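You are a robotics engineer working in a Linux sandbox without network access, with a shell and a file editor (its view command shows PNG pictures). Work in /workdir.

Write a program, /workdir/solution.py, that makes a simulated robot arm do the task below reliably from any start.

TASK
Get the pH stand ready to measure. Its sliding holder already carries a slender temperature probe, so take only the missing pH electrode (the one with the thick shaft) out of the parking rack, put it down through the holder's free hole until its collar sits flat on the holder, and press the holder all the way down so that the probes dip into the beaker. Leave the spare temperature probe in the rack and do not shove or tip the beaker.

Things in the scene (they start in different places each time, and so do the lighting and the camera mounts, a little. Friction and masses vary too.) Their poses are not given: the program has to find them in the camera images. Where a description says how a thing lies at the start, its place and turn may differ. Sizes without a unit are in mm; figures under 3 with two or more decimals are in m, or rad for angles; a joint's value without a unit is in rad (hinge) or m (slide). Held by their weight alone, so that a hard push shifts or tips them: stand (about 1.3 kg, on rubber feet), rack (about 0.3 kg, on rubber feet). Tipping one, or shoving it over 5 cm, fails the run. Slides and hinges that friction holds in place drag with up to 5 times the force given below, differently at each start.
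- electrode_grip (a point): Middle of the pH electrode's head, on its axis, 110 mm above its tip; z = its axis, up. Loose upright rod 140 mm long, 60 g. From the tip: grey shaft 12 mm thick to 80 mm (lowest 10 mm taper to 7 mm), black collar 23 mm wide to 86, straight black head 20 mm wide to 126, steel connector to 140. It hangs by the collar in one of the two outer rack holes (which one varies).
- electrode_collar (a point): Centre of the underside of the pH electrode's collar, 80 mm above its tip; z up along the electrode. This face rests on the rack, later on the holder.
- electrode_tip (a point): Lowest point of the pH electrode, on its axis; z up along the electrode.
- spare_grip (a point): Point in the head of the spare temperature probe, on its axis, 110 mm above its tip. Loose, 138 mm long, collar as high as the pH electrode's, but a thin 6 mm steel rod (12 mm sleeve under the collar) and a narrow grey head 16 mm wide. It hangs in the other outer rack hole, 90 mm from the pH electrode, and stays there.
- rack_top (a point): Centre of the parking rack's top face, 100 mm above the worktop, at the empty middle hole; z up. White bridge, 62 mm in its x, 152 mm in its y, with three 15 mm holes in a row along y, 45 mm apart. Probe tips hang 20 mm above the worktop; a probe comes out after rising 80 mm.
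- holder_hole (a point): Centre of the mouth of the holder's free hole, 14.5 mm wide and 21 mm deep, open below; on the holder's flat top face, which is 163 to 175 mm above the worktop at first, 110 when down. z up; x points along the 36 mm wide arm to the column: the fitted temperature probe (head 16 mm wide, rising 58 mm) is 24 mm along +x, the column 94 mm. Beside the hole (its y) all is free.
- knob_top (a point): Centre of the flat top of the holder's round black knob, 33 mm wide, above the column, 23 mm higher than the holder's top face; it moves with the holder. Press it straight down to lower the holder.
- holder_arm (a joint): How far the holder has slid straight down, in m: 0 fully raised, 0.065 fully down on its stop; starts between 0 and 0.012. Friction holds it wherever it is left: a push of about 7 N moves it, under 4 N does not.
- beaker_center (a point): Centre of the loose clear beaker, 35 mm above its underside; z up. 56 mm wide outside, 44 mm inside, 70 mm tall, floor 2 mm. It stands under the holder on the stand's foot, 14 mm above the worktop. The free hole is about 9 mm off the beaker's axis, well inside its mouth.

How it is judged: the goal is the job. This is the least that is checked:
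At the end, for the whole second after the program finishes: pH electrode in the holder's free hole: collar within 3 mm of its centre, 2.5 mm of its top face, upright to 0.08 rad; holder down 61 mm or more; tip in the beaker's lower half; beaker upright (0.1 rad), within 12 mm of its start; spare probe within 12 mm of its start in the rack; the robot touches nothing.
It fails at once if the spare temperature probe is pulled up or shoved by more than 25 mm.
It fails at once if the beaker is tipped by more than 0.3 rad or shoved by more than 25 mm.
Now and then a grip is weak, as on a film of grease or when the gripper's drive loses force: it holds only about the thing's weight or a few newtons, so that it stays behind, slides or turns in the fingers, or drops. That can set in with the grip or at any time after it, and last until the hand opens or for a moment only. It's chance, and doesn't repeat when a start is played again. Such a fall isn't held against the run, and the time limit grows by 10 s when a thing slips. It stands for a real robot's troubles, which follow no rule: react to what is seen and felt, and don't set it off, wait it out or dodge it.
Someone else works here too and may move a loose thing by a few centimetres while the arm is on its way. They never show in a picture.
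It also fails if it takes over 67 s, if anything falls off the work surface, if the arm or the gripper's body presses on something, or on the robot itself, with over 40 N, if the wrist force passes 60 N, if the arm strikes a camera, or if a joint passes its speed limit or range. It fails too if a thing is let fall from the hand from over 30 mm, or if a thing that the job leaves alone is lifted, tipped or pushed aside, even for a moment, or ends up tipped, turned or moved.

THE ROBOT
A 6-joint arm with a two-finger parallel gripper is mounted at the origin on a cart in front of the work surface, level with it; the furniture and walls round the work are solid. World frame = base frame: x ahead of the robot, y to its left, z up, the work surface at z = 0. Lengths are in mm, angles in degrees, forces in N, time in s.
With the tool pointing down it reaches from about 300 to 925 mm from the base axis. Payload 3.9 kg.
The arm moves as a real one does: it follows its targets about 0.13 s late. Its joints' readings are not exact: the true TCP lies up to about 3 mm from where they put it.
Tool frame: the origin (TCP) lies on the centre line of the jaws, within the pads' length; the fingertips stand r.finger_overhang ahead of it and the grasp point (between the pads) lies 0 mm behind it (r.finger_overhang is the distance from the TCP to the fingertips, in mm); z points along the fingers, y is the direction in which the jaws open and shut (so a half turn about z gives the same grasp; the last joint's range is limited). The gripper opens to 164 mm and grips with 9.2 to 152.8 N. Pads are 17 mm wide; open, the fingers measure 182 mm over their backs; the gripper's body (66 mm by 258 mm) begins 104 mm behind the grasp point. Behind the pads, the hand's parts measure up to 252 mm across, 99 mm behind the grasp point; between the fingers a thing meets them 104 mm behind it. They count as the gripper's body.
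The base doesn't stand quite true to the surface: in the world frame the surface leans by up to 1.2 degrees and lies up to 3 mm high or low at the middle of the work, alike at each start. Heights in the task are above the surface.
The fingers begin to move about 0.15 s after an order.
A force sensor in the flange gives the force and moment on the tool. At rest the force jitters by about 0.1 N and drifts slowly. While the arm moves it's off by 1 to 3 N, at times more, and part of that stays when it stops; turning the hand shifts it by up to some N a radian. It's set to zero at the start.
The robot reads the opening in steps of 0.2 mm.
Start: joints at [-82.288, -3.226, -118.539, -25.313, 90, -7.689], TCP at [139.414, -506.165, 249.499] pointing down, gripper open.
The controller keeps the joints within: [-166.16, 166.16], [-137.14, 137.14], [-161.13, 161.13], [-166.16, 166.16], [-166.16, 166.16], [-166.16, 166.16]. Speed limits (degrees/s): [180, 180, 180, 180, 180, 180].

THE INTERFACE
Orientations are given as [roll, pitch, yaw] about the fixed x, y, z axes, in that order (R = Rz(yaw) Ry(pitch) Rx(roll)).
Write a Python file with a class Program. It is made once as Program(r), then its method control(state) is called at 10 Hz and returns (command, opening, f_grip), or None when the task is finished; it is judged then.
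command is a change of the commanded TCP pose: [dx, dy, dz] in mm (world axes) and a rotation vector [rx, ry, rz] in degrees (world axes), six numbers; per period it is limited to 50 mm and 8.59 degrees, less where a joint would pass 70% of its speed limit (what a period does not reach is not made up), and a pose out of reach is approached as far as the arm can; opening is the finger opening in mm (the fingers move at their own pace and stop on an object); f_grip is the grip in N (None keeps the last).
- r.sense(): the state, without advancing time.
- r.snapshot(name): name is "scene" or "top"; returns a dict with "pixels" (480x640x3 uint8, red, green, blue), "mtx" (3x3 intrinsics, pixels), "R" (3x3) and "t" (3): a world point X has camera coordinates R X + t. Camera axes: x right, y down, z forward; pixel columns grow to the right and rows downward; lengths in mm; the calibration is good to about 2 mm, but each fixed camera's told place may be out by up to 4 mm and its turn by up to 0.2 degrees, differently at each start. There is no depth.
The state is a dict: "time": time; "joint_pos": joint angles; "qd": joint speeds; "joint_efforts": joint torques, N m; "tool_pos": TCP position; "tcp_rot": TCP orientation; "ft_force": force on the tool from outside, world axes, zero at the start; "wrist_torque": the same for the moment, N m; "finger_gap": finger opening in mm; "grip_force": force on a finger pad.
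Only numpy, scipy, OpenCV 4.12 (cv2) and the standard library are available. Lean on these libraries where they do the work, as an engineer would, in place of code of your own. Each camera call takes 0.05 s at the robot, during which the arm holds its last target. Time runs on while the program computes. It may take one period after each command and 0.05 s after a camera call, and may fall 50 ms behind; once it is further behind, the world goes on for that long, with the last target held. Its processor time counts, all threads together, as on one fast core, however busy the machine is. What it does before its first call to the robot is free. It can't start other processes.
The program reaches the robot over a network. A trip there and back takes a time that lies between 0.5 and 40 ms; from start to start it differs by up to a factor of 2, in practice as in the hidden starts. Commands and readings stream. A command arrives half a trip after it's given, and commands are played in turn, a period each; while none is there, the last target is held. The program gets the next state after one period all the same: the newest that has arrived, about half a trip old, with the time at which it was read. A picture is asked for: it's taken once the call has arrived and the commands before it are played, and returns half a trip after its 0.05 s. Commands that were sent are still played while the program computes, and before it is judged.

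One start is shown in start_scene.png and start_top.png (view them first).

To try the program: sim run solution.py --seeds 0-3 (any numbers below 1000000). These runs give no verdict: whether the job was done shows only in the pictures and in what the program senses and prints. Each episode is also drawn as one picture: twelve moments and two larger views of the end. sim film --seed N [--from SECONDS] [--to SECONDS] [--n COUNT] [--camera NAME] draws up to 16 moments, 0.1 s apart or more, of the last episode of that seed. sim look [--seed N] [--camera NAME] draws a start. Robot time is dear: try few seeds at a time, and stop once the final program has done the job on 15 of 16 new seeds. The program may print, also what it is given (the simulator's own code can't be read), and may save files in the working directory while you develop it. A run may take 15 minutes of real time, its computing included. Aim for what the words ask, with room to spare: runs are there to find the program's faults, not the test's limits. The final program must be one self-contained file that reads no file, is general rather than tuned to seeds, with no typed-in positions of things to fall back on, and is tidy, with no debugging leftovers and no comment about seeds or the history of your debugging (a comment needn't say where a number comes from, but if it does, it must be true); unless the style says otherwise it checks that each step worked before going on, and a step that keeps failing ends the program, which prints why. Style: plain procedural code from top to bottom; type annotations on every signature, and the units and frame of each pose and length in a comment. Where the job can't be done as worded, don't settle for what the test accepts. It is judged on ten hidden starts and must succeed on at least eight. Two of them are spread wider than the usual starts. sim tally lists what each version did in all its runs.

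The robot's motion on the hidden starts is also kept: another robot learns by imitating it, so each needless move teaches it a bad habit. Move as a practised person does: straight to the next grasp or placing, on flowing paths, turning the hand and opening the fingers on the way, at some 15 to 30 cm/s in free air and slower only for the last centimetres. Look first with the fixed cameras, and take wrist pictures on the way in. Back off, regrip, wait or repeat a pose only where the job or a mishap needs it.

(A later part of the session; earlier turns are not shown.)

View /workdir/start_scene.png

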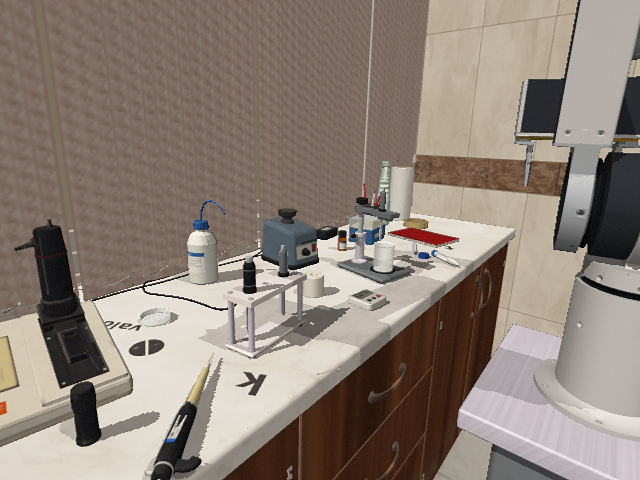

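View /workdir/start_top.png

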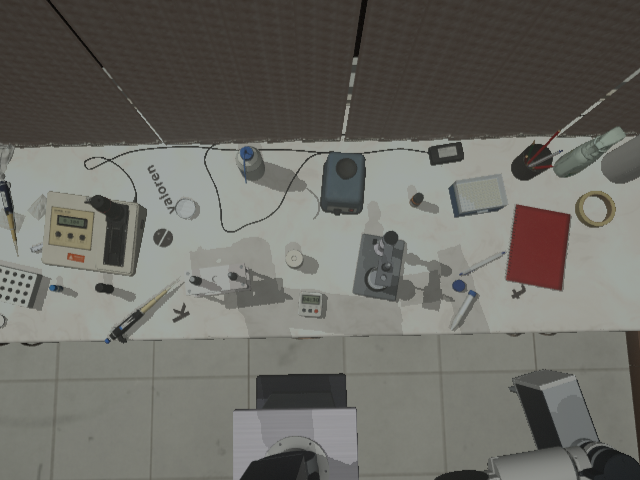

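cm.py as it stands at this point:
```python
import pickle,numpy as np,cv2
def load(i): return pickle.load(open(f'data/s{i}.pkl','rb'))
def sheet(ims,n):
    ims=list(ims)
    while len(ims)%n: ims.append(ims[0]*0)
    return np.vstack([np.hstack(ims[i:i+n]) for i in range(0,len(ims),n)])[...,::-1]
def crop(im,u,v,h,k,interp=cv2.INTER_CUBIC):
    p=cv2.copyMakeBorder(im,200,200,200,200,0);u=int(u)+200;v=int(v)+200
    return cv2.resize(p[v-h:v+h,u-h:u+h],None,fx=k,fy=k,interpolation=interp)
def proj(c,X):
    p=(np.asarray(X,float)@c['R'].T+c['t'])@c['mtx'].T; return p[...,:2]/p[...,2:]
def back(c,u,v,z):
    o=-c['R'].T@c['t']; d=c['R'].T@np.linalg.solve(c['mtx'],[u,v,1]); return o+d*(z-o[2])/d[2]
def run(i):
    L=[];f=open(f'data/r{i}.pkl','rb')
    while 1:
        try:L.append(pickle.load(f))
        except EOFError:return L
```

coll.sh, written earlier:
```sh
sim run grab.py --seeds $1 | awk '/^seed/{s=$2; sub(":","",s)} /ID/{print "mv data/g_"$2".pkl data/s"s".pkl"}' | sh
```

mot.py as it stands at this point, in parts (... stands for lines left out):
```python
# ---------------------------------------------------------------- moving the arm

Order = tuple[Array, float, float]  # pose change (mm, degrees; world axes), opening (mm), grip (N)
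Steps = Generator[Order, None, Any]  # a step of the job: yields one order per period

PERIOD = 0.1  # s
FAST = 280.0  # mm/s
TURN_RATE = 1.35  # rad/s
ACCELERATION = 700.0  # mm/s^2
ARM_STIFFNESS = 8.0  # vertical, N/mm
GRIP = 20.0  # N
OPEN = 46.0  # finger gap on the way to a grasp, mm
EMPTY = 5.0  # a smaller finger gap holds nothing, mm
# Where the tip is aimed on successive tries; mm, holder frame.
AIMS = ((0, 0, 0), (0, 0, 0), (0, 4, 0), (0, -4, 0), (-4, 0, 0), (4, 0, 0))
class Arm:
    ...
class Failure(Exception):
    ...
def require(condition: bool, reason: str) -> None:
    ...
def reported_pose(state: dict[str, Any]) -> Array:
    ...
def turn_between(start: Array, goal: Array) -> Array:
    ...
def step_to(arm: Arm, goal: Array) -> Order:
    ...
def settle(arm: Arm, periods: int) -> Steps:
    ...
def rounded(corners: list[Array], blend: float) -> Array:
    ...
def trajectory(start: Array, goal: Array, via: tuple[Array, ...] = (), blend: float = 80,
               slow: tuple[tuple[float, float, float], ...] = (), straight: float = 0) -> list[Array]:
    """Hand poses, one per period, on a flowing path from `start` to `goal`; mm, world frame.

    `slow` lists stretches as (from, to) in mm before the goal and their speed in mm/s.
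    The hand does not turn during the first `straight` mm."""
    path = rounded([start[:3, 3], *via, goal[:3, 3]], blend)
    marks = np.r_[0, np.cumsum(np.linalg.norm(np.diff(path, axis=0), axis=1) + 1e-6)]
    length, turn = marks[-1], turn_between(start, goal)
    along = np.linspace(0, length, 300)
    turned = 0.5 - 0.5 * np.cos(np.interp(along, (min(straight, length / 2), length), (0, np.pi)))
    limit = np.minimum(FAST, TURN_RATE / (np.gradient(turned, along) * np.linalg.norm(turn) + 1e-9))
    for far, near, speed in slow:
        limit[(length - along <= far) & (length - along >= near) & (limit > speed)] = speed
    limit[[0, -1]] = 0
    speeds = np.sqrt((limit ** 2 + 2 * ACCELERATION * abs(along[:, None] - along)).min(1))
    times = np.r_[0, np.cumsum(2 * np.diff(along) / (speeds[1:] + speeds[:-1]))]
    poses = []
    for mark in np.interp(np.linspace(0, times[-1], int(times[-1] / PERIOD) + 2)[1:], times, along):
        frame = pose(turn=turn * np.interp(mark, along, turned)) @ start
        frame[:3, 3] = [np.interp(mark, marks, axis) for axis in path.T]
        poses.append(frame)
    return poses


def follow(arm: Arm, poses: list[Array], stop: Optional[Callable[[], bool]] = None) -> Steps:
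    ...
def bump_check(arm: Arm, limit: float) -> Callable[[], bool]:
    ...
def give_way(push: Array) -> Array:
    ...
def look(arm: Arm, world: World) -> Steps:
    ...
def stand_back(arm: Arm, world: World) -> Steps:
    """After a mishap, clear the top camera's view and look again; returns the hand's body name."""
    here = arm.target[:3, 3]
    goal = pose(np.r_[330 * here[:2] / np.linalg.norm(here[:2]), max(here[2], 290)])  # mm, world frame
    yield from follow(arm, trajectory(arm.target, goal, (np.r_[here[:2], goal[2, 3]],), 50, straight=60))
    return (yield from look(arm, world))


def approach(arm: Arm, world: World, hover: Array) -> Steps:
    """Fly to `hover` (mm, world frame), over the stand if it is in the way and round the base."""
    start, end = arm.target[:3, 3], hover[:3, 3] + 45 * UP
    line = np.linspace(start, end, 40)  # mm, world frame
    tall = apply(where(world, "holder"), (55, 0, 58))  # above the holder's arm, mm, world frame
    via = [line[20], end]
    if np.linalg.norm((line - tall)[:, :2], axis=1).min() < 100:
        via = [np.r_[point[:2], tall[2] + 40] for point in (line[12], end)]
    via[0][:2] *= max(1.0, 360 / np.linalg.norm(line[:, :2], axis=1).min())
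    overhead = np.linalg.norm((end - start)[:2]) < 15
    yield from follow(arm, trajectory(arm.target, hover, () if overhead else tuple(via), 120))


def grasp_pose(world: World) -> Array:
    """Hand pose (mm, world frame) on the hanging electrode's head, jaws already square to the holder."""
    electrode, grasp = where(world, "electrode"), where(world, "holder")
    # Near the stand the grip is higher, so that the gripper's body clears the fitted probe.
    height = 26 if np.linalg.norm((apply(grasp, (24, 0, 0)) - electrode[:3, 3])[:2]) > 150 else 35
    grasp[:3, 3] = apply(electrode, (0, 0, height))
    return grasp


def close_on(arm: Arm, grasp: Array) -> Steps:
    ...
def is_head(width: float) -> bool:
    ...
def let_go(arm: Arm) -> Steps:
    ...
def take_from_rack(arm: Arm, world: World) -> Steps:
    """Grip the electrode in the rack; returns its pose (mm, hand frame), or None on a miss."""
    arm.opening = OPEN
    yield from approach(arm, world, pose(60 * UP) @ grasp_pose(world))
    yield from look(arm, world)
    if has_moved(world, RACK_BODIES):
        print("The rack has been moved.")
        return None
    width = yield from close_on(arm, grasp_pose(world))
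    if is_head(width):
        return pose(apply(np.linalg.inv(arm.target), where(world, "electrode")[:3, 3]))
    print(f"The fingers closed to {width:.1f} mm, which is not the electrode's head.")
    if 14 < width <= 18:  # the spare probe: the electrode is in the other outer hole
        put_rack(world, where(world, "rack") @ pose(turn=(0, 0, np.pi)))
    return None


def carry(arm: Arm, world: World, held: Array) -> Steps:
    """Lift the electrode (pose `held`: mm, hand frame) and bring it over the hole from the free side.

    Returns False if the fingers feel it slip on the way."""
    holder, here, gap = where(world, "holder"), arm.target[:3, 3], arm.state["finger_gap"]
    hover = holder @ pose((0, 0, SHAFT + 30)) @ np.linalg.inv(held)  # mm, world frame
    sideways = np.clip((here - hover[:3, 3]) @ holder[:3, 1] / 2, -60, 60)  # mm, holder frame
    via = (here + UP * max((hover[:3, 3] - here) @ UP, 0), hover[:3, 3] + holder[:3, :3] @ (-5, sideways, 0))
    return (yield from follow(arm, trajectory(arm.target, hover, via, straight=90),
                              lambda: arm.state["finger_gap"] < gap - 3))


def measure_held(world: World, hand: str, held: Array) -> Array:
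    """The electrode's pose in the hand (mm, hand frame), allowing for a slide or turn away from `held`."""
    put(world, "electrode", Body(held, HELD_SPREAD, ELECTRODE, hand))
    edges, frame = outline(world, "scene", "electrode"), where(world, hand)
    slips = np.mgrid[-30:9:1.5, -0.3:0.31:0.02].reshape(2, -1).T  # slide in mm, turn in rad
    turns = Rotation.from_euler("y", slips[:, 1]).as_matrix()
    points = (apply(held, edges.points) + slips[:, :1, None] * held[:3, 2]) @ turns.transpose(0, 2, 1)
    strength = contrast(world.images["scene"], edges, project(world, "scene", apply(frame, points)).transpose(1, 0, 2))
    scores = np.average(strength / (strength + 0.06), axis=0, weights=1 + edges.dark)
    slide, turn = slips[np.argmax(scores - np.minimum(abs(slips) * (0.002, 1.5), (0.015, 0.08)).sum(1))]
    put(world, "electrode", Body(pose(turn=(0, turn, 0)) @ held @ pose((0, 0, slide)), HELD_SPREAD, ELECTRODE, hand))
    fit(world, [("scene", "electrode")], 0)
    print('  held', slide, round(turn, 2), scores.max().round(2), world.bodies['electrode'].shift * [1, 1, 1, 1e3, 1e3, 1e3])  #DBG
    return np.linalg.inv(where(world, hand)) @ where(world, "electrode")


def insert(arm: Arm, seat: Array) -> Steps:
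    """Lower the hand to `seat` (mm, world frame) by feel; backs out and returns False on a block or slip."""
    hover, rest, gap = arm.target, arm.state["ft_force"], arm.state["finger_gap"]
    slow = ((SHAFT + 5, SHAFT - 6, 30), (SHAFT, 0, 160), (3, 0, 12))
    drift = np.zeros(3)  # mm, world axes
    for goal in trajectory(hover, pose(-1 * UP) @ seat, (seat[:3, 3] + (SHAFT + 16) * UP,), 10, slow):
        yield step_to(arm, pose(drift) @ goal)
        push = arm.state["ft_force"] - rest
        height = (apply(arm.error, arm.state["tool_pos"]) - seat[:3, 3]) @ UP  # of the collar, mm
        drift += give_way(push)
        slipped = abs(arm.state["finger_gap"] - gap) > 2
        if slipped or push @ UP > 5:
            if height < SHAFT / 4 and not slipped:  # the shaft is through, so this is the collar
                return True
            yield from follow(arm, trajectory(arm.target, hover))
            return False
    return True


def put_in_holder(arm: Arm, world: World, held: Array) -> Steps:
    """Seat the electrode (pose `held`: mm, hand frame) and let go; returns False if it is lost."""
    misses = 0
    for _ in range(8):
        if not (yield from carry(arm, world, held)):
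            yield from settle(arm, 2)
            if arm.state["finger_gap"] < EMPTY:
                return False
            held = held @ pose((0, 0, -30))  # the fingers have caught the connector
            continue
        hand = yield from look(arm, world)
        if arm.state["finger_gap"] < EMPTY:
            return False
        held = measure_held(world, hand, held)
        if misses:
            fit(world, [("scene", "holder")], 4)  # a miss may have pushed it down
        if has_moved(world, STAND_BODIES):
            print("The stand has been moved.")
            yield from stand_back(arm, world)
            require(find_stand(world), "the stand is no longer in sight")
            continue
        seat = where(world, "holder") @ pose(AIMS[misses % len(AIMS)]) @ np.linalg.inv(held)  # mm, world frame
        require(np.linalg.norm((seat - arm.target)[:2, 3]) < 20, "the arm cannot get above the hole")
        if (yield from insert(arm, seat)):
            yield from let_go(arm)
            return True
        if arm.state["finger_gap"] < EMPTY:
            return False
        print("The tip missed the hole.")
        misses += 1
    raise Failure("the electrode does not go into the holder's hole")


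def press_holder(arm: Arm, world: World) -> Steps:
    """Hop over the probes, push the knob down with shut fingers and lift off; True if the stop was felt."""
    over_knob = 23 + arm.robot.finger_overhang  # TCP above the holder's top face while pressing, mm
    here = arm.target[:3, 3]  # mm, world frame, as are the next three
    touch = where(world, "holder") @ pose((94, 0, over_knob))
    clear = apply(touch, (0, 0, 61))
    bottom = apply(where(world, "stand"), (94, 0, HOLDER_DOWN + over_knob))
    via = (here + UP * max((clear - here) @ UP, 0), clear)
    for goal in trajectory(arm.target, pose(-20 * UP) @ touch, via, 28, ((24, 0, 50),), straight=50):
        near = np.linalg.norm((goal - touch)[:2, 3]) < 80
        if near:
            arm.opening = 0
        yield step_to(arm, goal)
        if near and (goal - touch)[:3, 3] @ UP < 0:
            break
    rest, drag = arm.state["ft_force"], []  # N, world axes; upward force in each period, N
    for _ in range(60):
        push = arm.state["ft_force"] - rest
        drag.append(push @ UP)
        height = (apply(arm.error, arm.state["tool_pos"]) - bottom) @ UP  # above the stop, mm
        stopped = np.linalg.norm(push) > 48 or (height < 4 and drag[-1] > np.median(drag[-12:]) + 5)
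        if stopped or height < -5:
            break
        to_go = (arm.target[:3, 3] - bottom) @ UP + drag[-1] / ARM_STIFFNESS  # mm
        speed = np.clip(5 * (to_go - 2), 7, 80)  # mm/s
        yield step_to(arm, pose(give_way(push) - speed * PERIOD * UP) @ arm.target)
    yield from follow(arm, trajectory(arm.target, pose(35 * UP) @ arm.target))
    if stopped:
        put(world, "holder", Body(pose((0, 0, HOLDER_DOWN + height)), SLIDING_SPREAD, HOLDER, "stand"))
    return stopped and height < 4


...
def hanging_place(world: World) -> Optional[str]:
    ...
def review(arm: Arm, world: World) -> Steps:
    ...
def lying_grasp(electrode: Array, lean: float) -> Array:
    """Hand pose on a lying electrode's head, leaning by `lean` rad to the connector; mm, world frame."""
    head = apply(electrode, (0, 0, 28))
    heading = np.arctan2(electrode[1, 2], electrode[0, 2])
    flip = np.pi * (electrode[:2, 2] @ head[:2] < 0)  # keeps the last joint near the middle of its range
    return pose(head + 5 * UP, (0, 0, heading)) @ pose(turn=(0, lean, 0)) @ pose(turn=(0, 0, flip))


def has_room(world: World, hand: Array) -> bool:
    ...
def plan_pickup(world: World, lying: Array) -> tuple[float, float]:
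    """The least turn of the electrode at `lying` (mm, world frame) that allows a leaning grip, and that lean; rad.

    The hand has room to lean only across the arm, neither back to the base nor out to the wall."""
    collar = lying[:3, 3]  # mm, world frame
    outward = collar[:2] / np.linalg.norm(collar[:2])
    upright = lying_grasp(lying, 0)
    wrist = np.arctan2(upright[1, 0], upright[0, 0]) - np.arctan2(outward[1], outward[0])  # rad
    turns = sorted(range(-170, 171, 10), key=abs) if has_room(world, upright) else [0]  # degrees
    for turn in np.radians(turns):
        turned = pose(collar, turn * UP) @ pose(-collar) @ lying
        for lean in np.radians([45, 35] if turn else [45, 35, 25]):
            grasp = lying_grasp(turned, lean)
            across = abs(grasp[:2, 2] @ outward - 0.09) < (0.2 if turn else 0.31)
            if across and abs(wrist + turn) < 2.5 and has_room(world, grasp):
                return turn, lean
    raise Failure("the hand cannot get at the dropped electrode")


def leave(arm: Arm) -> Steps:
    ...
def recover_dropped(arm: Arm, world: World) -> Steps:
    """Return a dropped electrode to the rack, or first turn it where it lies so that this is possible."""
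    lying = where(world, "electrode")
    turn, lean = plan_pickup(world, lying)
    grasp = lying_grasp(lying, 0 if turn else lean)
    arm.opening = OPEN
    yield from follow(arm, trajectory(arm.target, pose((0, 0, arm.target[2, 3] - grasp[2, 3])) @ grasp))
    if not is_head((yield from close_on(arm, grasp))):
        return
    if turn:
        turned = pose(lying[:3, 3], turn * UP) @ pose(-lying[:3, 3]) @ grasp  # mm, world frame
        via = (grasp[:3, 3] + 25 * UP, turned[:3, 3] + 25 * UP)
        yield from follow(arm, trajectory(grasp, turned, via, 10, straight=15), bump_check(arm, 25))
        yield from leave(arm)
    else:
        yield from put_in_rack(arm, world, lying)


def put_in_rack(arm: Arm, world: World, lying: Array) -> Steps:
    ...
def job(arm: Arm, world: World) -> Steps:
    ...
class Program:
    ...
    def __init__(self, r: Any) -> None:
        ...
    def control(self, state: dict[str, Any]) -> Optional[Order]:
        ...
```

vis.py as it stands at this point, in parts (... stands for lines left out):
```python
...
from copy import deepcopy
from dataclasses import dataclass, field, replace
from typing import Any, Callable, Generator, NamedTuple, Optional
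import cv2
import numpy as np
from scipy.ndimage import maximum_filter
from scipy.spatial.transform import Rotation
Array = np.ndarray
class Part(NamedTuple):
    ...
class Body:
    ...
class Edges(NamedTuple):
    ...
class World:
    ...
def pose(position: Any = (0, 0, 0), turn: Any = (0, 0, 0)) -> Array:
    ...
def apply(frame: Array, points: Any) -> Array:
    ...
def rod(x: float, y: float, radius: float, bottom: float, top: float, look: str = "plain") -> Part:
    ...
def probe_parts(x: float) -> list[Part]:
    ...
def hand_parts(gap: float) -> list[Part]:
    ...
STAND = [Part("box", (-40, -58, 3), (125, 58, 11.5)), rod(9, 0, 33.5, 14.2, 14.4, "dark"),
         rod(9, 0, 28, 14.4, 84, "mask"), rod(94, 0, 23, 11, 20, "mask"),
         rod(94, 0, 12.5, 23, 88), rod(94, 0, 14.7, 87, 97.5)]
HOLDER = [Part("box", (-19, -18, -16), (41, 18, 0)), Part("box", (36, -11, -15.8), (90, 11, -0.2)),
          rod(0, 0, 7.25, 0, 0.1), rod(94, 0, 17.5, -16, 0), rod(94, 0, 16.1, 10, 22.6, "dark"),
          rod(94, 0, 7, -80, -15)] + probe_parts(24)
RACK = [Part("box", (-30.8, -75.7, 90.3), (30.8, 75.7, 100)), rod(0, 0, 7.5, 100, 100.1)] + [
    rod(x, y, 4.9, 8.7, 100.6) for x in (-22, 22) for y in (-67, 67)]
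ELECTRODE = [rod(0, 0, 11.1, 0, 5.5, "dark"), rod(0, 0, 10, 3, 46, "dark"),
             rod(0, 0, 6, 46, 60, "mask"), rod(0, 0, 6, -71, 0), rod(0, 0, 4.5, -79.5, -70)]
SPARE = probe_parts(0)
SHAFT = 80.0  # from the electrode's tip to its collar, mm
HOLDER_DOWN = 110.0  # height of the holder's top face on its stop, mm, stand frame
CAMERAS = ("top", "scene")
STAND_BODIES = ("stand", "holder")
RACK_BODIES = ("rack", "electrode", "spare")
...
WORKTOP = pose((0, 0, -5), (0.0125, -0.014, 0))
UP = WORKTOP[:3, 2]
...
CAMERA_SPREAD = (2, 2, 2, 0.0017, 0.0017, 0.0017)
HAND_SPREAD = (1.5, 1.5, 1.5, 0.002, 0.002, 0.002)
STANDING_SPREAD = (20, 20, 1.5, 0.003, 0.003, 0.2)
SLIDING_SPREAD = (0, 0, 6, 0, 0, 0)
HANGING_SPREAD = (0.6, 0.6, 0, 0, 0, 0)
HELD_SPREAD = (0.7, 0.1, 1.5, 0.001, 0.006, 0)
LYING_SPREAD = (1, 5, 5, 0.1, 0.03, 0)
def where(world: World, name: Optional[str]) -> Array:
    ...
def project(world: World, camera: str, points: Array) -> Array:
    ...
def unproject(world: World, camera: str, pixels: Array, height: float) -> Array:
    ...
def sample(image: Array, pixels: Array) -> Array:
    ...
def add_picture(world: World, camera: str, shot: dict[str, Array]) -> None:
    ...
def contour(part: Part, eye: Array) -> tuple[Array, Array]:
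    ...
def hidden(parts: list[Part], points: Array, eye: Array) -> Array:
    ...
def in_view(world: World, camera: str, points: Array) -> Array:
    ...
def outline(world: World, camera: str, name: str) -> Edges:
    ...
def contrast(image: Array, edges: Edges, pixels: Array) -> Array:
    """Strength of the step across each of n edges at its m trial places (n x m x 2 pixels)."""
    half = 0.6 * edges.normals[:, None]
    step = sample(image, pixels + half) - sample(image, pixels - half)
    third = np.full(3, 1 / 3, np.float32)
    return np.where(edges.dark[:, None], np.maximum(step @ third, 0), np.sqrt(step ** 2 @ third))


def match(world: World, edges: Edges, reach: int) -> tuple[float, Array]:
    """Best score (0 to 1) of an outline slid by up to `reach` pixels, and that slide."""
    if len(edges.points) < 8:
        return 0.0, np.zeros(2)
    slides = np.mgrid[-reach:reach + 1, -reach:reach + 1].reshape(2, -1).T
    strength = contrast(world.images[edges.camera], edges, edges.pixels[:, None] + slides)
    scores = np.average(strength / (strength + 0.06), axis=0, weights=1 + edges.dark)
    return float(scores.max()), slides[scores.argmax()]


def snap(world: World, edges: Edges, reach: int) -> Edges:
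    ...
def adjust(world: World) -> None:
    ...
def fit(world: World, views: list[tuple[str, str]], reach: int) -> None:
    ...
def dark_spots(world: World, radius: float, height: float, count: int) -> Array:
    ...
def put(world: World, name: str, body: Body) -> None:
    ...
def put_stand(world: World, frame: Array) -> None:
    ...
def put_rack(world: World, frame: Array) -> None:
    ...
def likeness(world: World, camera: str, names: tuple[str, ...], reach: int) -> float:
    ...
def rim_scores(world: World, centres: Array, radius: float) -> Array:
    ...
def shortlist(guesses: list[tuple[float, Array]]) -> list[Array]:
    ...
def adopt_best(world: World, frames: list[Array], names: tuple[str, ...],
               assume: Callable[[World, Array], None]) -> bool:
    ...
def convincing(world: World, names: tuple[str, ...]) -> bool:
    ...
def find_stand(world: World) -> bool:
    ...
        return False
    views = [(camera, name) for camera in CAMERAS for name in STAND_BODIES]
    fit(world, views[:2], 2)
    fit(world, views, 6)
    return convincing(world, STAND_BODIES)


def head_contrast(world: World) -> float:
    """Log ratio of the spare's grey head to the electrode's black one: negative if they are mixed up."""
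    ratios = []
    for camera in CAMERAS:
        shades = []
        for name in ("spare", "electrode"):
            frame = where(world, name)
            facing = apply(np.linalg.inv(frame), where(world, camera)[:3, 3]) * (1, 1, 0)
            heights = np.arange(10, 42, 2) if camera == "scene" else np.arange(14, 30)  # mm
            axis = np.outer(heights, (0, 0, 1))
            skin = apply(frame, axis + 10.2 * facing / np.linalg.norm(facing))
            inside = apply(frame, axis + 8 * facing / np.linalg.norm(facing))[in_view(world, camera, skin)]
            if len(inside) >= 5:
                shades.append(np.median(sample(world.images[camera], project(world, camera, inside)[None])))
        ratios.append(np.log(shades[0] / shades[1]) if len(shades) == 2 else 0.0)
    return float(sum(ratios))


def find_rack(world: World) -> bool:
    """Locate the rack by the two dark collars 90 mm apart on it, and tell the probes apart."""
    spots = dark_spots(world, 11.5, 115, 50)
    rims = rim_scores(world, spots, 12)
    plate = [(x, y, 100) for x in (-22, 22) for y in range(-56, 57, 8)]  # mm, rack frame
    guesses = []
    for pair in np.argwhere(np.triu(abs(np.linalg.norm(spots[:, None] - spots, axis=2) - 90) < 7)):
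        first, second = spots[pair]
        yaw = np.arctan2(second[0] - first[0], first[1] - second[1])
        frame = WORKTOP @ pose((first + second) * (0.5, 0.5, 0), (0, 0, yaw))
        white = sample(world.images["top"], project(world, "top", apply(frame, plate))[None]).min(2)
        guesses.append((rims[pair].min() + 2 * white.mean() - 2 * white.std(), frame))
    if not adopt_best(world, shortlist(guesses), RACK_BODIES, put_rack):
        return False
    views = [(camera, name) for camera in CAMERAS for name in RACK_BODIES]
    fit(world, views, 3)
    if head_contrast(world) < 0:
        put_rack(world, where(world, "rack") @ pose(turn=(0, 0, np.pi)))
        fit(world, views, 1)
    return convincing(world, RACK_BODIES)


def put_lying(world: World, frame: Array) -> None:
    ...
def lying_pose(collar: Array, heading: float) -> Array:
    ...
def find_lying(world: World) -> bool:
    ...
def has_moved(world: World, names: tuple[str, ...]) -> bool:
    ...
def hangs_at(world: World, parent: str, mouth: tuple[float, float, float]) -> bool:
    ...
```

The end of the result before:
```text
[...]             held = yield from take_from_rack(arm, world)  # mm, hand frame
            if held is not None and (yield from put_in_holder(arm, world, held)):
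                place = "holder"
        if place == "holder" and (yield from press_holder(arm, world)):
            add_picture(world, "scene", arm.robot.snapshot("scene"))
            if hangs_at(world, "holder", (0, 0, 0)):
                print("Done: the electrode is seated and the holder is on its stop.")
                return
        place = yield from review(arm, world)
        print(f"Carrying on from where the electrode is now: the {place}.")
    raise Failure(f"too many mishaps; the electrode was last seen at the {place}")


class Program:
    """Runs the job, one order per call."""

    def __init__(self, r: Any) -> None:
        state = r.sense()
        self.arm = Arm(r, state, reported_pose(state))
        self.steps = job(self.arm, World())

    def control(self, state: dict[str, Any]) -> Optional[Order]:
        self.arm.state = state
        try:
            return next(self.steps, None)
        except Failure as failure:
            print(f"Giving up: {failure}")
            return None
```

```bash
cd /workdir; export OMP_NUM_THREADS=1; python3 - <<'E'
def rep(f,L):
    s=open(f).read()
    for a,b in L:
        assert a in s,a
        s=s.replace(a,b)
    open(f,'w').write(s)
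rep('mot.py',[('TURN_RATE = 1.35  # rad/s','TURN_RATES = (0.7, 0.7, 1.35)  # about the world axes, rad/s'),
('TURN_RATE / (np.gradient(turned, along) * np.linalg.norm(turn) + 1e-9)','1 / (np.gradient(turned, along) * np.linalg.norm(turn / TURN_RATES) + 1e-9)'),
('''    return (yield from follow(arm, trajectory(arm.target, hover, via, straight=90),''','''    nearby = np.linalg.norm(hover[:3, 3] - here) < 40
    return (yield from follow(arm, trajectory(arm.target, hover, () if nearby else via, straight=90),'''),
('''        require(np.linalg.norm((seat - arm.target)[:2, 3]) < 20, "the arm cannot get above the hole")
''','''        if np.linalg.norm((seat - arm.target)[:2, 3]) > 12:  # the tip is not above the hole yet
            continue
'''),
('''    strength = contrast(world.images["scene"], edges, project(world, "scene", apply(frame, points)).transpose(1, 0, 2))
    scores = np.average(strength / (strength + 0.06), axis=0, weights=1 + edges.dark)
''','''    scores = edge_scores(world, edges, project(world, "scene", apply(frame, points)).transpose(1, 0, 2))
    # A slip is believed only if it explains the picture clearly better than no slip.
'''),
('''    put(world, "electrode", Body(pose(turn=(0, turn, 0)) @ held @ pose((0, 0, slide)), HELD_SPREAD, ELECTRODE, hand))
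''','''    slipped = pose(turn=(0, turn, 0)) @ held @ pose((0, 0, slide))  # mm, hand frame
    put(world, "electrode", Body(slipped, HELD_SPREAD, ELECTRODE, hand))
'''),
('''and look again; returns the hand's body name."""''','''and look again."""'''),('    return (yield from look(arm, world))\n','    yield from look(arm, world)\n'),
('    here = arm.target[:3, 3]\n    goal','    here = arm.target[:3, 3]  # mm, world frame\n    goal'),
('hover[:3, 3] + 45 * UP\n','hover[:3, 3] + 45 * UP  # mm, world frame\n'),('(0, 0, 28))\n','(0, 0, 28))  # mm, world frame\n'),
('(3, 0, 12))\n','(3, 0, 12))  # taper, shaft, collar; mm, mm, mm/s\n'),
('# Near the stand the grip is higher, so that the gripper\'s body clears the fitted probe.','# In mm above the collar; higher near the stand, so that the gripper\'s body clears the fitted probe.'),
('@ np.linalg.inv(held)\n    upright = pose((*collar[:2], 350), (0, 0, np.arctan2(collar[1], collar[0])))','@ np.linalg.inv(held)  # mm, world frame\n    upright = pose((*collar[:2], 350), (0, 0, np.arctan2(collar[1], collar[0])))  # mm, world frame'),
('''    lying = where(world, "electrode")
''','''    lying = where(world, "electrode")  # mm, world frame
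'''),
('"""The least turn of the electrode at `lying` (mm, world frame) that allows a leaning grip, and that lean; rad.','"""Least turn of the electrode at `lying` (mm, world frame) for a leaning grip, and the lean; rad.')])
rep('vis.py',[('def match(world','''def edge_scores(world: World, edges: Edges, pixels: Array) -> Array:
    """How well (0 to 1) an outline matches its picture at each of m trial places (n x m x 2 pixels)."""
    strength = contrast(world.images[edges.camera], edges, pixels)
    return np.average(strength / (strength + 0.06), axis=0, weights=1 + edges.dark)


def match(world'''),('''    strength = contrast(world.images[edges.camera], edges, edges.pixels[:, None] + slides)
    scores = np.average(strength / (strength + 0.06), axis=0, weights=1 + edges.dark)
''','''    scores = edge_scores(world, edges, edges.pixels[:, None] + slides)
'''),('> 0.95','> 0.9')])
E
cat vis.py mot.py | grep -v '#DBG' > solution.py; grep -n 'print\|dbg' solution.py; awk 'length>112' solution.py
sh coll.sh 100-123
cat > t8.py <<'E'
from cm import *
from solution import *
np.set_printoptions(precision=2,suppress=True,linewidth=200)
A=[]
for i in [*range(24),*range(100,124)]:
    d=load(i);w=World()
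    for c in CAMERAS:add_picture(w,c,d[c])
    a,b=find_stand(w),find_rack(w);yw=lambda n:round(np.degrees(np.arctan2(*where(w,n)[1::-1,0])))
    if i>=100 or not(a and b):
        print(i,a,b,np.array([likeness(w,c,n,0) for n in(STAND_BODIES,RACK_BODIES) for c in CAMERAS]),round(head_contrast(w),2),where(w,'stand')[:2,3].round(),yw('stand'),where(w,'rack')[:2,3].round(),yw('rack'),w.bodies['holder'].shift[2].round(1))
E
python3 t8.py
```

```text
733:        print("The rack has been moved.")
738:    print(f"The fingers closed to {width:.1f} mm, which is not the electrode's head.")
809:            print("The stand has been moved.")
821:        print("The tip missed the hole.")
999:                print("Done: the electrode is seated and the holder is on its stop.")
1002:        print(f"Carrying on from where the electrode is now: the {place}.")
1019:            print(f"Giving up: {failure}")
    inner, outer = (sample(world.images["top"], project(world, "top", apply(WORKTOP, centres[:, None] + r * radial))).max(2)
100 True True [0.59 0.63 0.65 0.71] 0.91 [467.  90.] -21 [ 552. -208.] 24 4.5
101 True True [0.7  0.62 0.69 0.73] 1.8 [ 519. -299.] 4 [640. 155.] -177 3.6
102 True True [0.59 0.62 0.66 0.72] 0.43 [576. 166.] -9 [ 466. -222.] -156 3.4
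103 True True [0.67 0.68 0.64 0.73] 2.1 [ 403. -186.] 17 [547. 143.] 27 1.4
104 True True [0.7  0.6  0.73 0.68] 2.15 [588. 233.] -17 [551. -86.] 5 -4.2
105 True True [0.68 0.6  0.69 0.66] 1.74 [490. 203.] 0 [ 565. -369.] -166 3.4
106 True True [0.65 0.65 0.61 0.69] 1.99 [ 437. -155.] -2 [470. 220.] -161 5.6
107 True True [0.67 0.64 0.56 0.76] 0.12 [529.  98.] 11 [ 427. -185.] 27 -4.0
108 True True [0.64 0.63 0.71 0.72] 2.38 [476.  95.] -7 [ 518. -324.] -3 -1.0
109 True True [0.67 0.68 0.67 0.74] 2.6 [ 404. -171.] -8 [574. 265.] -20 -5.6
110 True True [0.63 0.63 0.69 0.68] 2.84 [486. -83.] 0 [617. 242.] 32 0.2
111 True True [0.61 0.61 0.62 0.66] 2.13 [392. 187.] 7 [ 597. -285.] -177 4.4
112 True True [0.66 0.62 0.64 0.76] 1.57 [499. 173.] -22 [ 462. -253.] -18 -2.2
113 True True [0.64 0.67 0.5  0.79] 1.56 [471. 160.] 5 [ 471. -105.] 168 -1.9
114 True True [0.66 0.64 0.52 0.71] 1.61 [ 494. -112.] 10 [458.  78.] 154 5.6
115 True True [0.69 0.66 0.61 0.76] 1.82 [ 431. -270.] 15 [593. 267.] -158 1.2
116 True True [0.65 0.64 0.6  0.74] 1.26 [478. 135.] 20 [ 528. -280.] 157 0.1
117 True True [0.63 0.6  0.68 0.69] 0.97 [491.  64.] -7 [ 505. -138.] -14 -0.5
118 True True [0.69 0.67 0.69 0.74] 0.75 [ 452. -265.] -13 [588. 136.] -174 -3.5
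119 True True [0.66 0.67 0.67 0.74] 2.54 [495. 165.] -16 [ 437. -187.] 144 -5.0
120 True True [0.7  0.64 0.6  0.75] 2.3 [550. 183.] 7 [ 474. -262.] 163 -1.5
121 True True [0.6  0.64 0.68 0.73] 1.51 [501.  39.] 4 [ 443. -245.] 180 5.8
122 True True [0.61 0.63 0.65 0.75] 1.45 [581. 141.] -13 [ 447. -207.] 177 -5.1
123 True True [0.64 0.7  0.67 0.73] 2.34 [ 441. -310.] -14 [449. 210.] 180 -3.8
```

```bash
cd /workdir; export OMP_NUM_THREADS=1; cat > t9.py <<'E'
from cm import *
from solution import *
np.set_printoptions(precision=2,suppress=True,linewidth=200)
A=[];R=[]
for i in [*range(24),*range(100,124)]:
    d=load(i);w=World()
    for c in CAMERAS:add_picture(w,c,d[c])
    find_stand(w),find_rack(w)
    if i in(107,102):
        u,v=project(w,'top',where(w,'electrode')[:3,3]);A.append(crop(d['top']['pixels'],u,v,50,5));u,v=project(w,'scene',where(w,'electrode')[:3,3]);A.append(crop(d['scene']['pixels'],u,v,50,5))
    # darkness of the band that only the thicker probe covers
    def band(n):
        b=w.bodies[n];P=b.parts;b.parts=ELECTRODE;e=outline(w,'top',n);b.parts=P
        return sample(w.images['top'],(e.pixels-.3*e.normals)[e.dark][None]).mean()
    R.append((i,np.log(band('spare')/band('electrode')),head_contrast(w)))
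print(np.array(R).T)
cv2.imwrite('pics/a.png',sheet(A,2))
E
python3 t9.py
```

View /workdir/pics/a.png

```text
[[  0.     1.     2.     3.     4.     5.     6.     7.     8.     9.    10.    11.    12.    13.    14.    15.    16.    17.    18.    19.    20.    21.    22.    23.   100.   101.   102.   103.
  104.   105.   106.   107.   108.   109.   110.   111.   112.   113.   114.   115.   116.   117.   118.   119.   120.   121.   122.   123.  ]
 [  0.46   0.4    0.39   0.37   0.24   0.34   0.24   0.4    0.34   0.34   0.31   0.39   0.38   0.28   0.43   0.21   0.32   0.29   0.4    0.3    0.37   0.27   0.38   0.33   0.27   0.33   0.3    0.34
    0.37   0.4    0.36   0.36   0.43   0.43   0.41   0.35   0.37   0.23   0.28   0.38   0.2    0.36   0.42   0.39   0.38   0.27   0.26   0.4 ]
 [  0.66   2.05   1.89   1.78   1.21   2.63   0.69   1.54   1.02   1.94   0.86   1.5    2.23   1.46   1.57   1.36   2.28   1.31   1.69   1.38   1.89   1.12   1.26   1.36   0.91   1.8    0.43   2.1
    2.15   1.74   1.99   0.12   2.38   2.6    2.84   2.13   1.57   1.56   1.61   1.82   1.26   0.97   0.75   2.54   2.3    1.51   1.45   2.34]]
```

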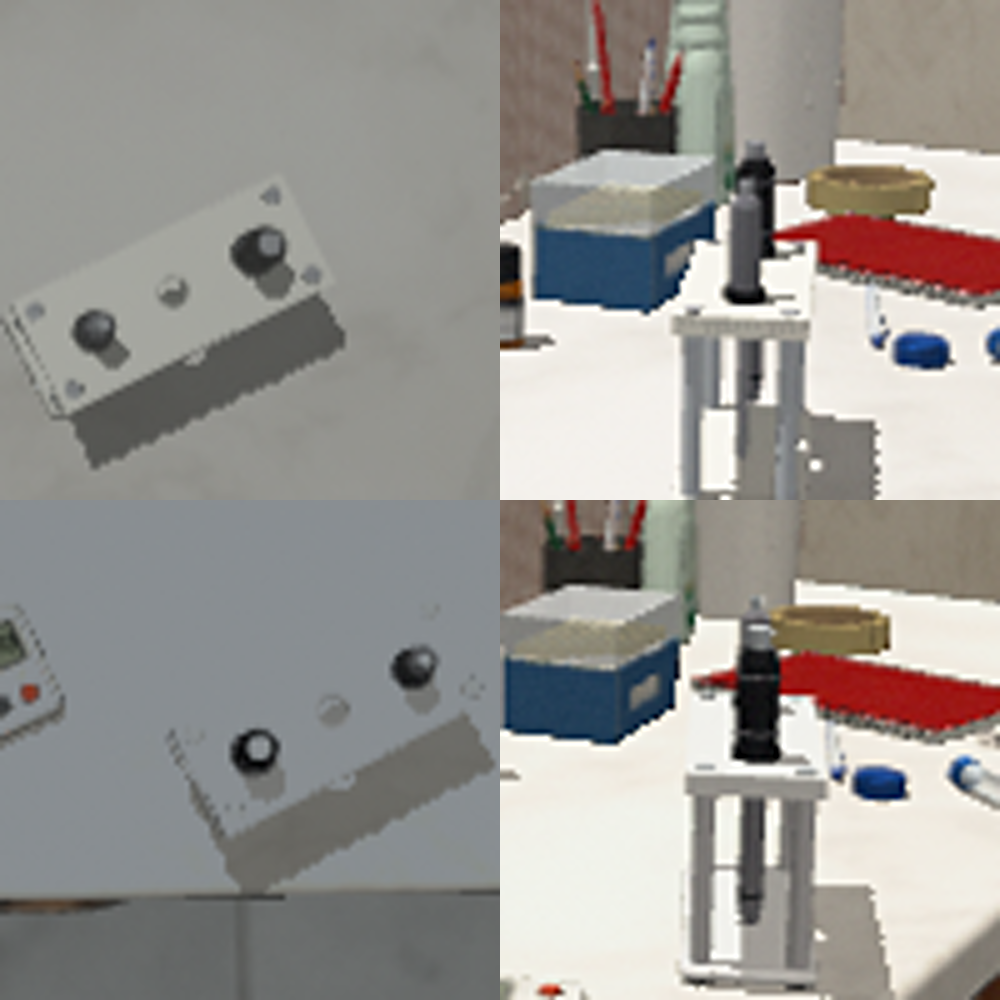

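```bash
cd /workdir; export OMP_NUM_THREADS=1; python3 - <<'E'
s=open('vis.py').read()
a=s.index('def head_contrast');b=s.index('def find_rack')
s=s[:a]+'''def head_contrast(world: World) -> float:
    """How much thinner and paler the spare's head looks than the electrode's: negative if they are mixed up."""
    rims, shades = [], []
    for name in ("spare", "electrode"):
        # From above, only the thick head darkens the whole of the electrode's outline.
        thick = replace(world, bodies={**world.bodies, name: replace(world.bodies[name], parts=ELECTRODE)})
        edges = outline(thick, "top", name)
        if edges.dark.any():
            rims.append(sample(world.images["top"], (edges.pixels - 0.3 * edges.normals)[None, edges.dark]).mean())
        # From the side, it is black where the other is grey.
        axis = apply(where(world, name), np.outer(np.arange(10, 42, 2), (0, 0, 1)))  # mm, world frame
        sight = where(world, "scene")[:3, 3] - axis[0]
        axis = axis[in_view(world, "scene", axis + 14 * sight / np.linalg.norm(sight))]
        if len(axis) >= 5:
            shades.append(np.median(sample(world.images["scene"], project(world, "scene", axis)[None])))
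    return sum(weight * np.log(pair[0] / pair[1]) for weight, pair in ((3, rims), (1, shades)) if len(pair) == 2)


'''+s[b:]
a='''    inner, outer = (sample(world.images["top"], project(world, "top", apply(WORKTOP, centres[:, None] + r * radial))).max(2)
                    for r in (radius - 3.5, radius + 3.5))
'''
assert a in s
s=s.replace(a,'''    rings = (apply(WORKTOP, centres[:, None] + r * radial) for r in (radius - 3.5, radius + 3.5))
    inner, outer = (sample(world.images["top"], project(world, "top", ring)).max(2) for ring in rings)
''')
open('vis.py','w').write(s)
E
cat vis.py mot.py | grep -v '#DBG' > solution.py
python3 - <<'E'
from cm import *
from solution import *
R=[]
for i in [*range(24),*range(100,124)]:
    d=load(i);w=World()
    for c in CAMERAS:add_picture(w,c,d[c])
    assert find_stand(w) and find_rack(w)
    a=head_contrast(w);put_rack(w,where(w,'rack')@pose(turn=(0,0,np.pi)));fit(w,[(c,n) for c in CAMERAS for n in RACK_BODIES],3);R.append((a,head_contrast(w)))
print(np.min(R,0),np.max(R,0))
E
sim run solution.py --seeds 200-215 --film | grep -v printed
```

```text
[ 1.0667814 -2.7276053] [ 2.7305632 -0.7951759]
seed 200: ran (13.79 s, 0.34 s of it while the program computed)
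  peaks (forces smoothed over 0.04 s; joint_speed as a share of its limit): {'wrist_N': 20.61, 'joint_speed': 0.24}
    Done: the electrode is seated and the holder is on its stop.
seed 201: ran (13.82 s, 0.37 s of it while the program computed)
  peaks (forces smoothed over 0.04 s; joint_speed as a share of its limit): {'wrist_N': 23.4, 'joint_speed': 0.23}
    Done: the electrode is seated and the holder is on its stop.
seed 202: ran (13.0 s, 0.34 s of it while the program computed)
  peaks (forces smoothed over 0.04 s; joint_speed as a share of its limit): {'wrist_N': 23.82, 'joint_speed': 0.28}
    Done: the electrode is seated and the holder is on its stop.
seed 203: ran (13.12 s, 0.35 s of it while the program computed)
  peaks (forces smoothed over 0.04 s; joint_speed as a share of its limit): {'wrist_N': 20.73, 'joint_speed': 0.25}
    Done: the electrode is seated and the holder is on its stop.
seed 204: ran (13.75 s, 0.38 s of it while the program computed)
  peaks (forces smoothed over 0.04 s; joint_speed as a share of its limit): {'wrist_N': 23.56, 'joint_speed': 0.25}
    Done: the electrode is seated and the holder is on its stop.
seed 205: ran (13.25 s, 0.37 s of it while the program computed)
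  peaks (forces smoothed over 0.04 s; joint_speed as a share of its limit): {'wrist_N': 22.17, 'joint_speed': 0.28}
    Done: the electrode is seated and the holder is on its stop.
seed 206: ran (13.54 s, 0.39 s of it while the program computed)
  peaks (forces smoothed over 0.04 s; joint_speed as a share of its limit): {'wrist_N': 21.88, 'joint_speed': 0.28}
    Done: the electrode is seated and the holder is on its stop.
seed 207: ran (13.96 s, 0.41 s of it while the program computed)
  peaks (forces smoothed over 0.04 s; joint_speed as a share of its limit): {'wrist_N': 25.63, 'joint_speed': 0.25}
    Done: the electrode is seated and the holder is on its stop.
seed 208: ran (13.33 s, 0.39 s of it while the program computed)
  peaks (forces smoothed over 0.04 s; joint_speed as a share of its limit): {'wrist_N': 23.37, 'joint_speed': 0.3}
    Done: the electrode is seated and the holder is on its stop.
seed 209: ran (14.4 s, 0.45 s of it while the program computed)
  peaks (forces smoothed over 0.04 s; joint_speed as a share of its limit): {'wrist_N': 22.4, 'joint_speed': 0.31}
    Done: the electrode is seated and the holder is on its stop.
seed 210: ran (15.39 s, 0.42 s of it while the program computed)
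  peaks (forces smoothed over 0.04 s; joint_speed as a share of its limit): {'wrist_N': 23.3, 'joint_speed': 0.24}
    Done: the electrode is seated and the holder is on its stop.
seed 211: ran (13.22 s, 0.38 s of it while the program computed)
  peaks (forces smoothed over 0.04 s; joint_speed as a share of its limit): {'wrist_N': 22.3, 'joint_speed': 0.26}
    Done: the electrode is seated and the holder is on its stop.
seed 212: ran (14.18 s, 0.28 s of it while the program computed)
  peaks (forces smoothed over 0.04 s; joint_speed as a share of its limit): {'wrist_N': 20.59, 'joint_speed': 0.31}
    Done: the electrode is seated and the holder is on its stop.
seed 213: ran (15.35 s, 0.4 s of it while the program computed)
  peaks (forces smoothed over 0.04 s; joint_speed as a share of its limit): {'wrist_N': 24.31, 'joint_speed': 0.25}
    Done: the electrode is seated and the holder is on its stop.
seed 214: ran (13.22 s, 0.37 s of it while the program computed)
  peaks (forces smoothed over 0.04 s; joint_speed as a share of its limit): {'wrist_N': 22.56, 'joint_speed': 0.3}
    Done: the electrode is seated and the holder is on its stop.
seed 215: ran (14.04 s, 0.39 s of it while the program computed)
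  peaks (forces smoothed over 0.04 s; joint_speed as a share of its limit): {'wrist_N': 24.49, 'joint_speed': 0.24}
    Done: the electrode is seated and the holder is on its stop.
seed 200 drawn, picture: /workdir/pics/film_102_200.png
seed 201 drawn, picture: /workdir/pics/film_102_201.png
seed 202 drawn, picture: /workdir/pics/film_102_202.png
seed 203 drawn, picture: /workdir/pics/film_102_203.png
seed 204 drawn, picture: /workdir/pics/film_102_204.png
seed 205 drawn, picture: /workdir/pics/film_102_205.png
seed 206 drawn, picture: /workdir/pics/film_102_206.png
seed 207 drawn, picture: /workdir/pics/film_102_207.png
seed 208 drawn, picture: /workdir/pics/film_102_208.png
seed 209 drawn, picture: /workdir/pics/film_102_209.png
seed 210 drawn, picture: /workdir/pics/film_102_210.png
seed 211 drawn, picture: /workdir/pics/film_102_211.png
seed 212 drawn, picture: /workdir/pics/film_102_212.png
seed 213 drawn, picture: /workdir/pics/film_102_213.png
seed 214 drawn, picture: /workdir/pics/film_102_214.png
seed 215 drawn, picture: /workdir/pics/film_102_215.png
16 run
```

```bash
cd /workdir; python3 -c "
from cm import *
cv2.imwrite('pics/a.png',sheet([cv2.resize(cv2.imread(f'pics/film_102_{i}.png')[825:1045,750:1060,::-1],None,fx=1.6,fy=1.6,interpolation=cv2.INTER_CUBIC) for i in range(200,216)],4))"; sim tally | tail -40
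```

View /workdir/pics/a.png

```text
versions 1-1: 2 runs
version 2, grab.py: 46 runs, on seeds 2-23,100-123; peak wrist force 0 N, highest fall 0 mm, largest shift of a thing to be left alone 0 mm
version 3, grab2.py: 2 runs, on seeds 0-1; peak wrist force 1 N, highest fall 0 mm, largest shift of a thing to be left alone 0 mm
version 4, dbg.py: 3 runs, on seeds 0-2; peak wrist force 47 N, highest fall 0 mm, largest shift of a thing to be left alone 0 mm
version 5, dbg.py: 8 runs, on seeds 3-10; peak wrist force 34 N, highest fall 76 mm, largest shift of a thing to be left alone 12 mm
version 6, dbg.py: 12 runs, on seeds 9,11-21; peak wrist force 27 N, highest fall 0 mm, largest shift of a thing to be left alone 0 mm
version 7, dbg.py: 1 runs, on seeds 30; peak wrist force 26 N, highest fall 0 mm, largest shift of a thing to be left alone 1 mm
version 8, dbg.py: 1 runs, on seeds 31; peak wrist force 23 N, highest fall 0 mm, largest shift of a thing to be left alone 0 mm
version 9, dbg.py: 1 runs, on seeds 32; peak wrist force 21 N, highest fall 0 mm, largest shift of a thing to be left alone 0 mm
version 10, dbg.py: 3 runs, on seeds 33-35; peak wrist force 26 N, highest fall 171 mm, largest shift of a thing to be left alone 5 mm
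version 11, dbg.py: 4 runs, on seeds 33,35-37; peak wrist force 4 N, highest fall 179 mm, largest shift of a thing to be left alone 15 mm
version 12, dbg.py: 3 runs, on seeds 33,35,37; peak wrist force 26 N, highest fall 198 mm, largest shift of a thing to be left alone 4 mm
version 13, solution.py as it stands: 16 runs, on seeds 200-215; peak wrist force 26 N, highest fall 0 mm, largest shift of a thing to be left alone 0 mm
```

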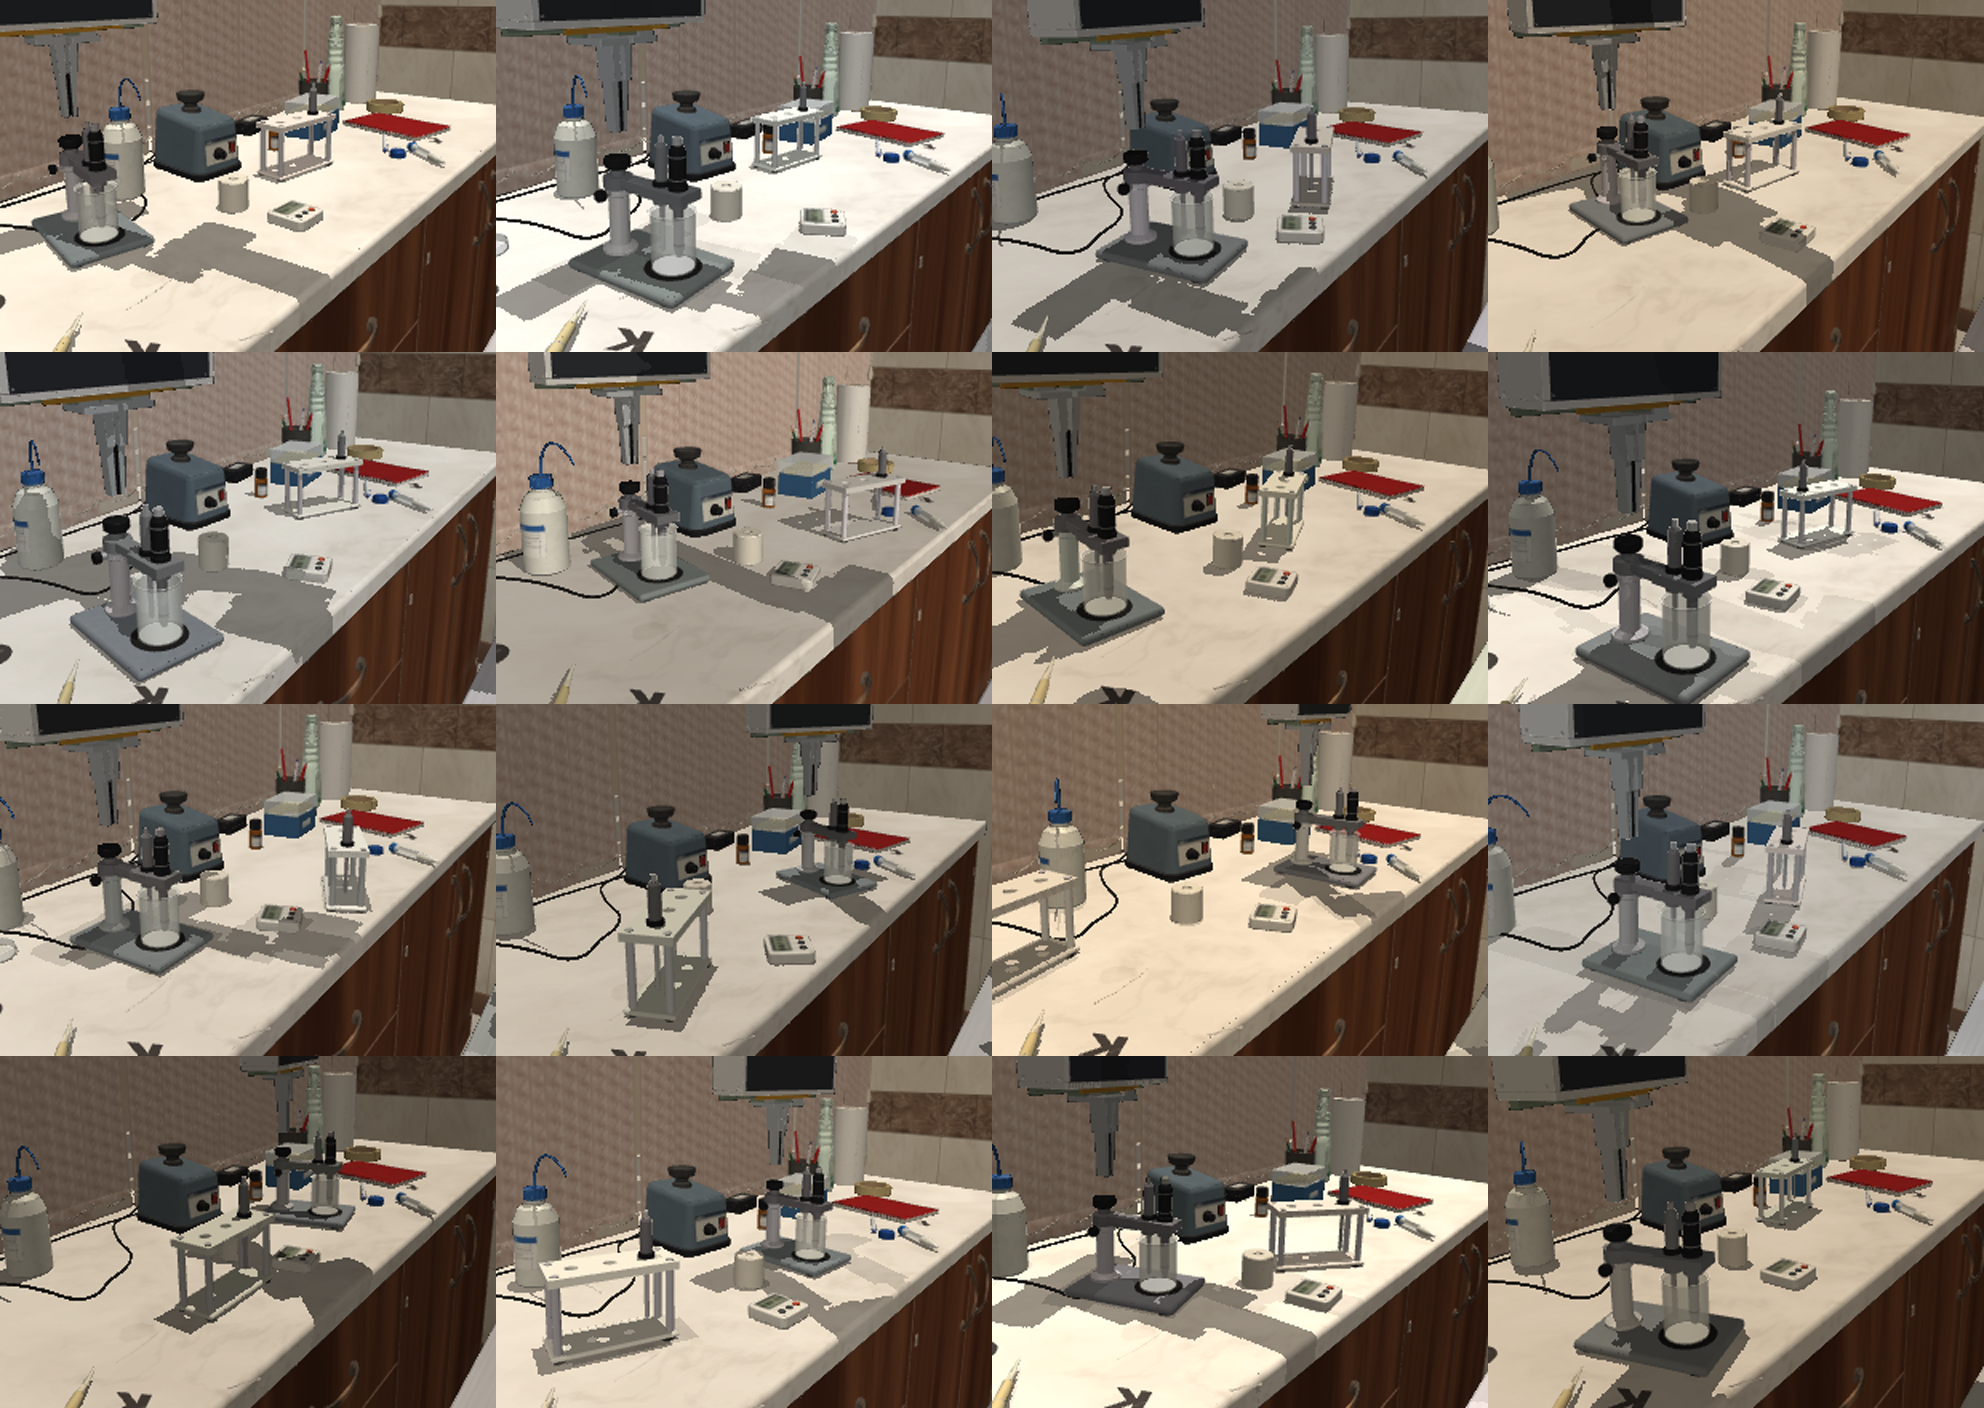

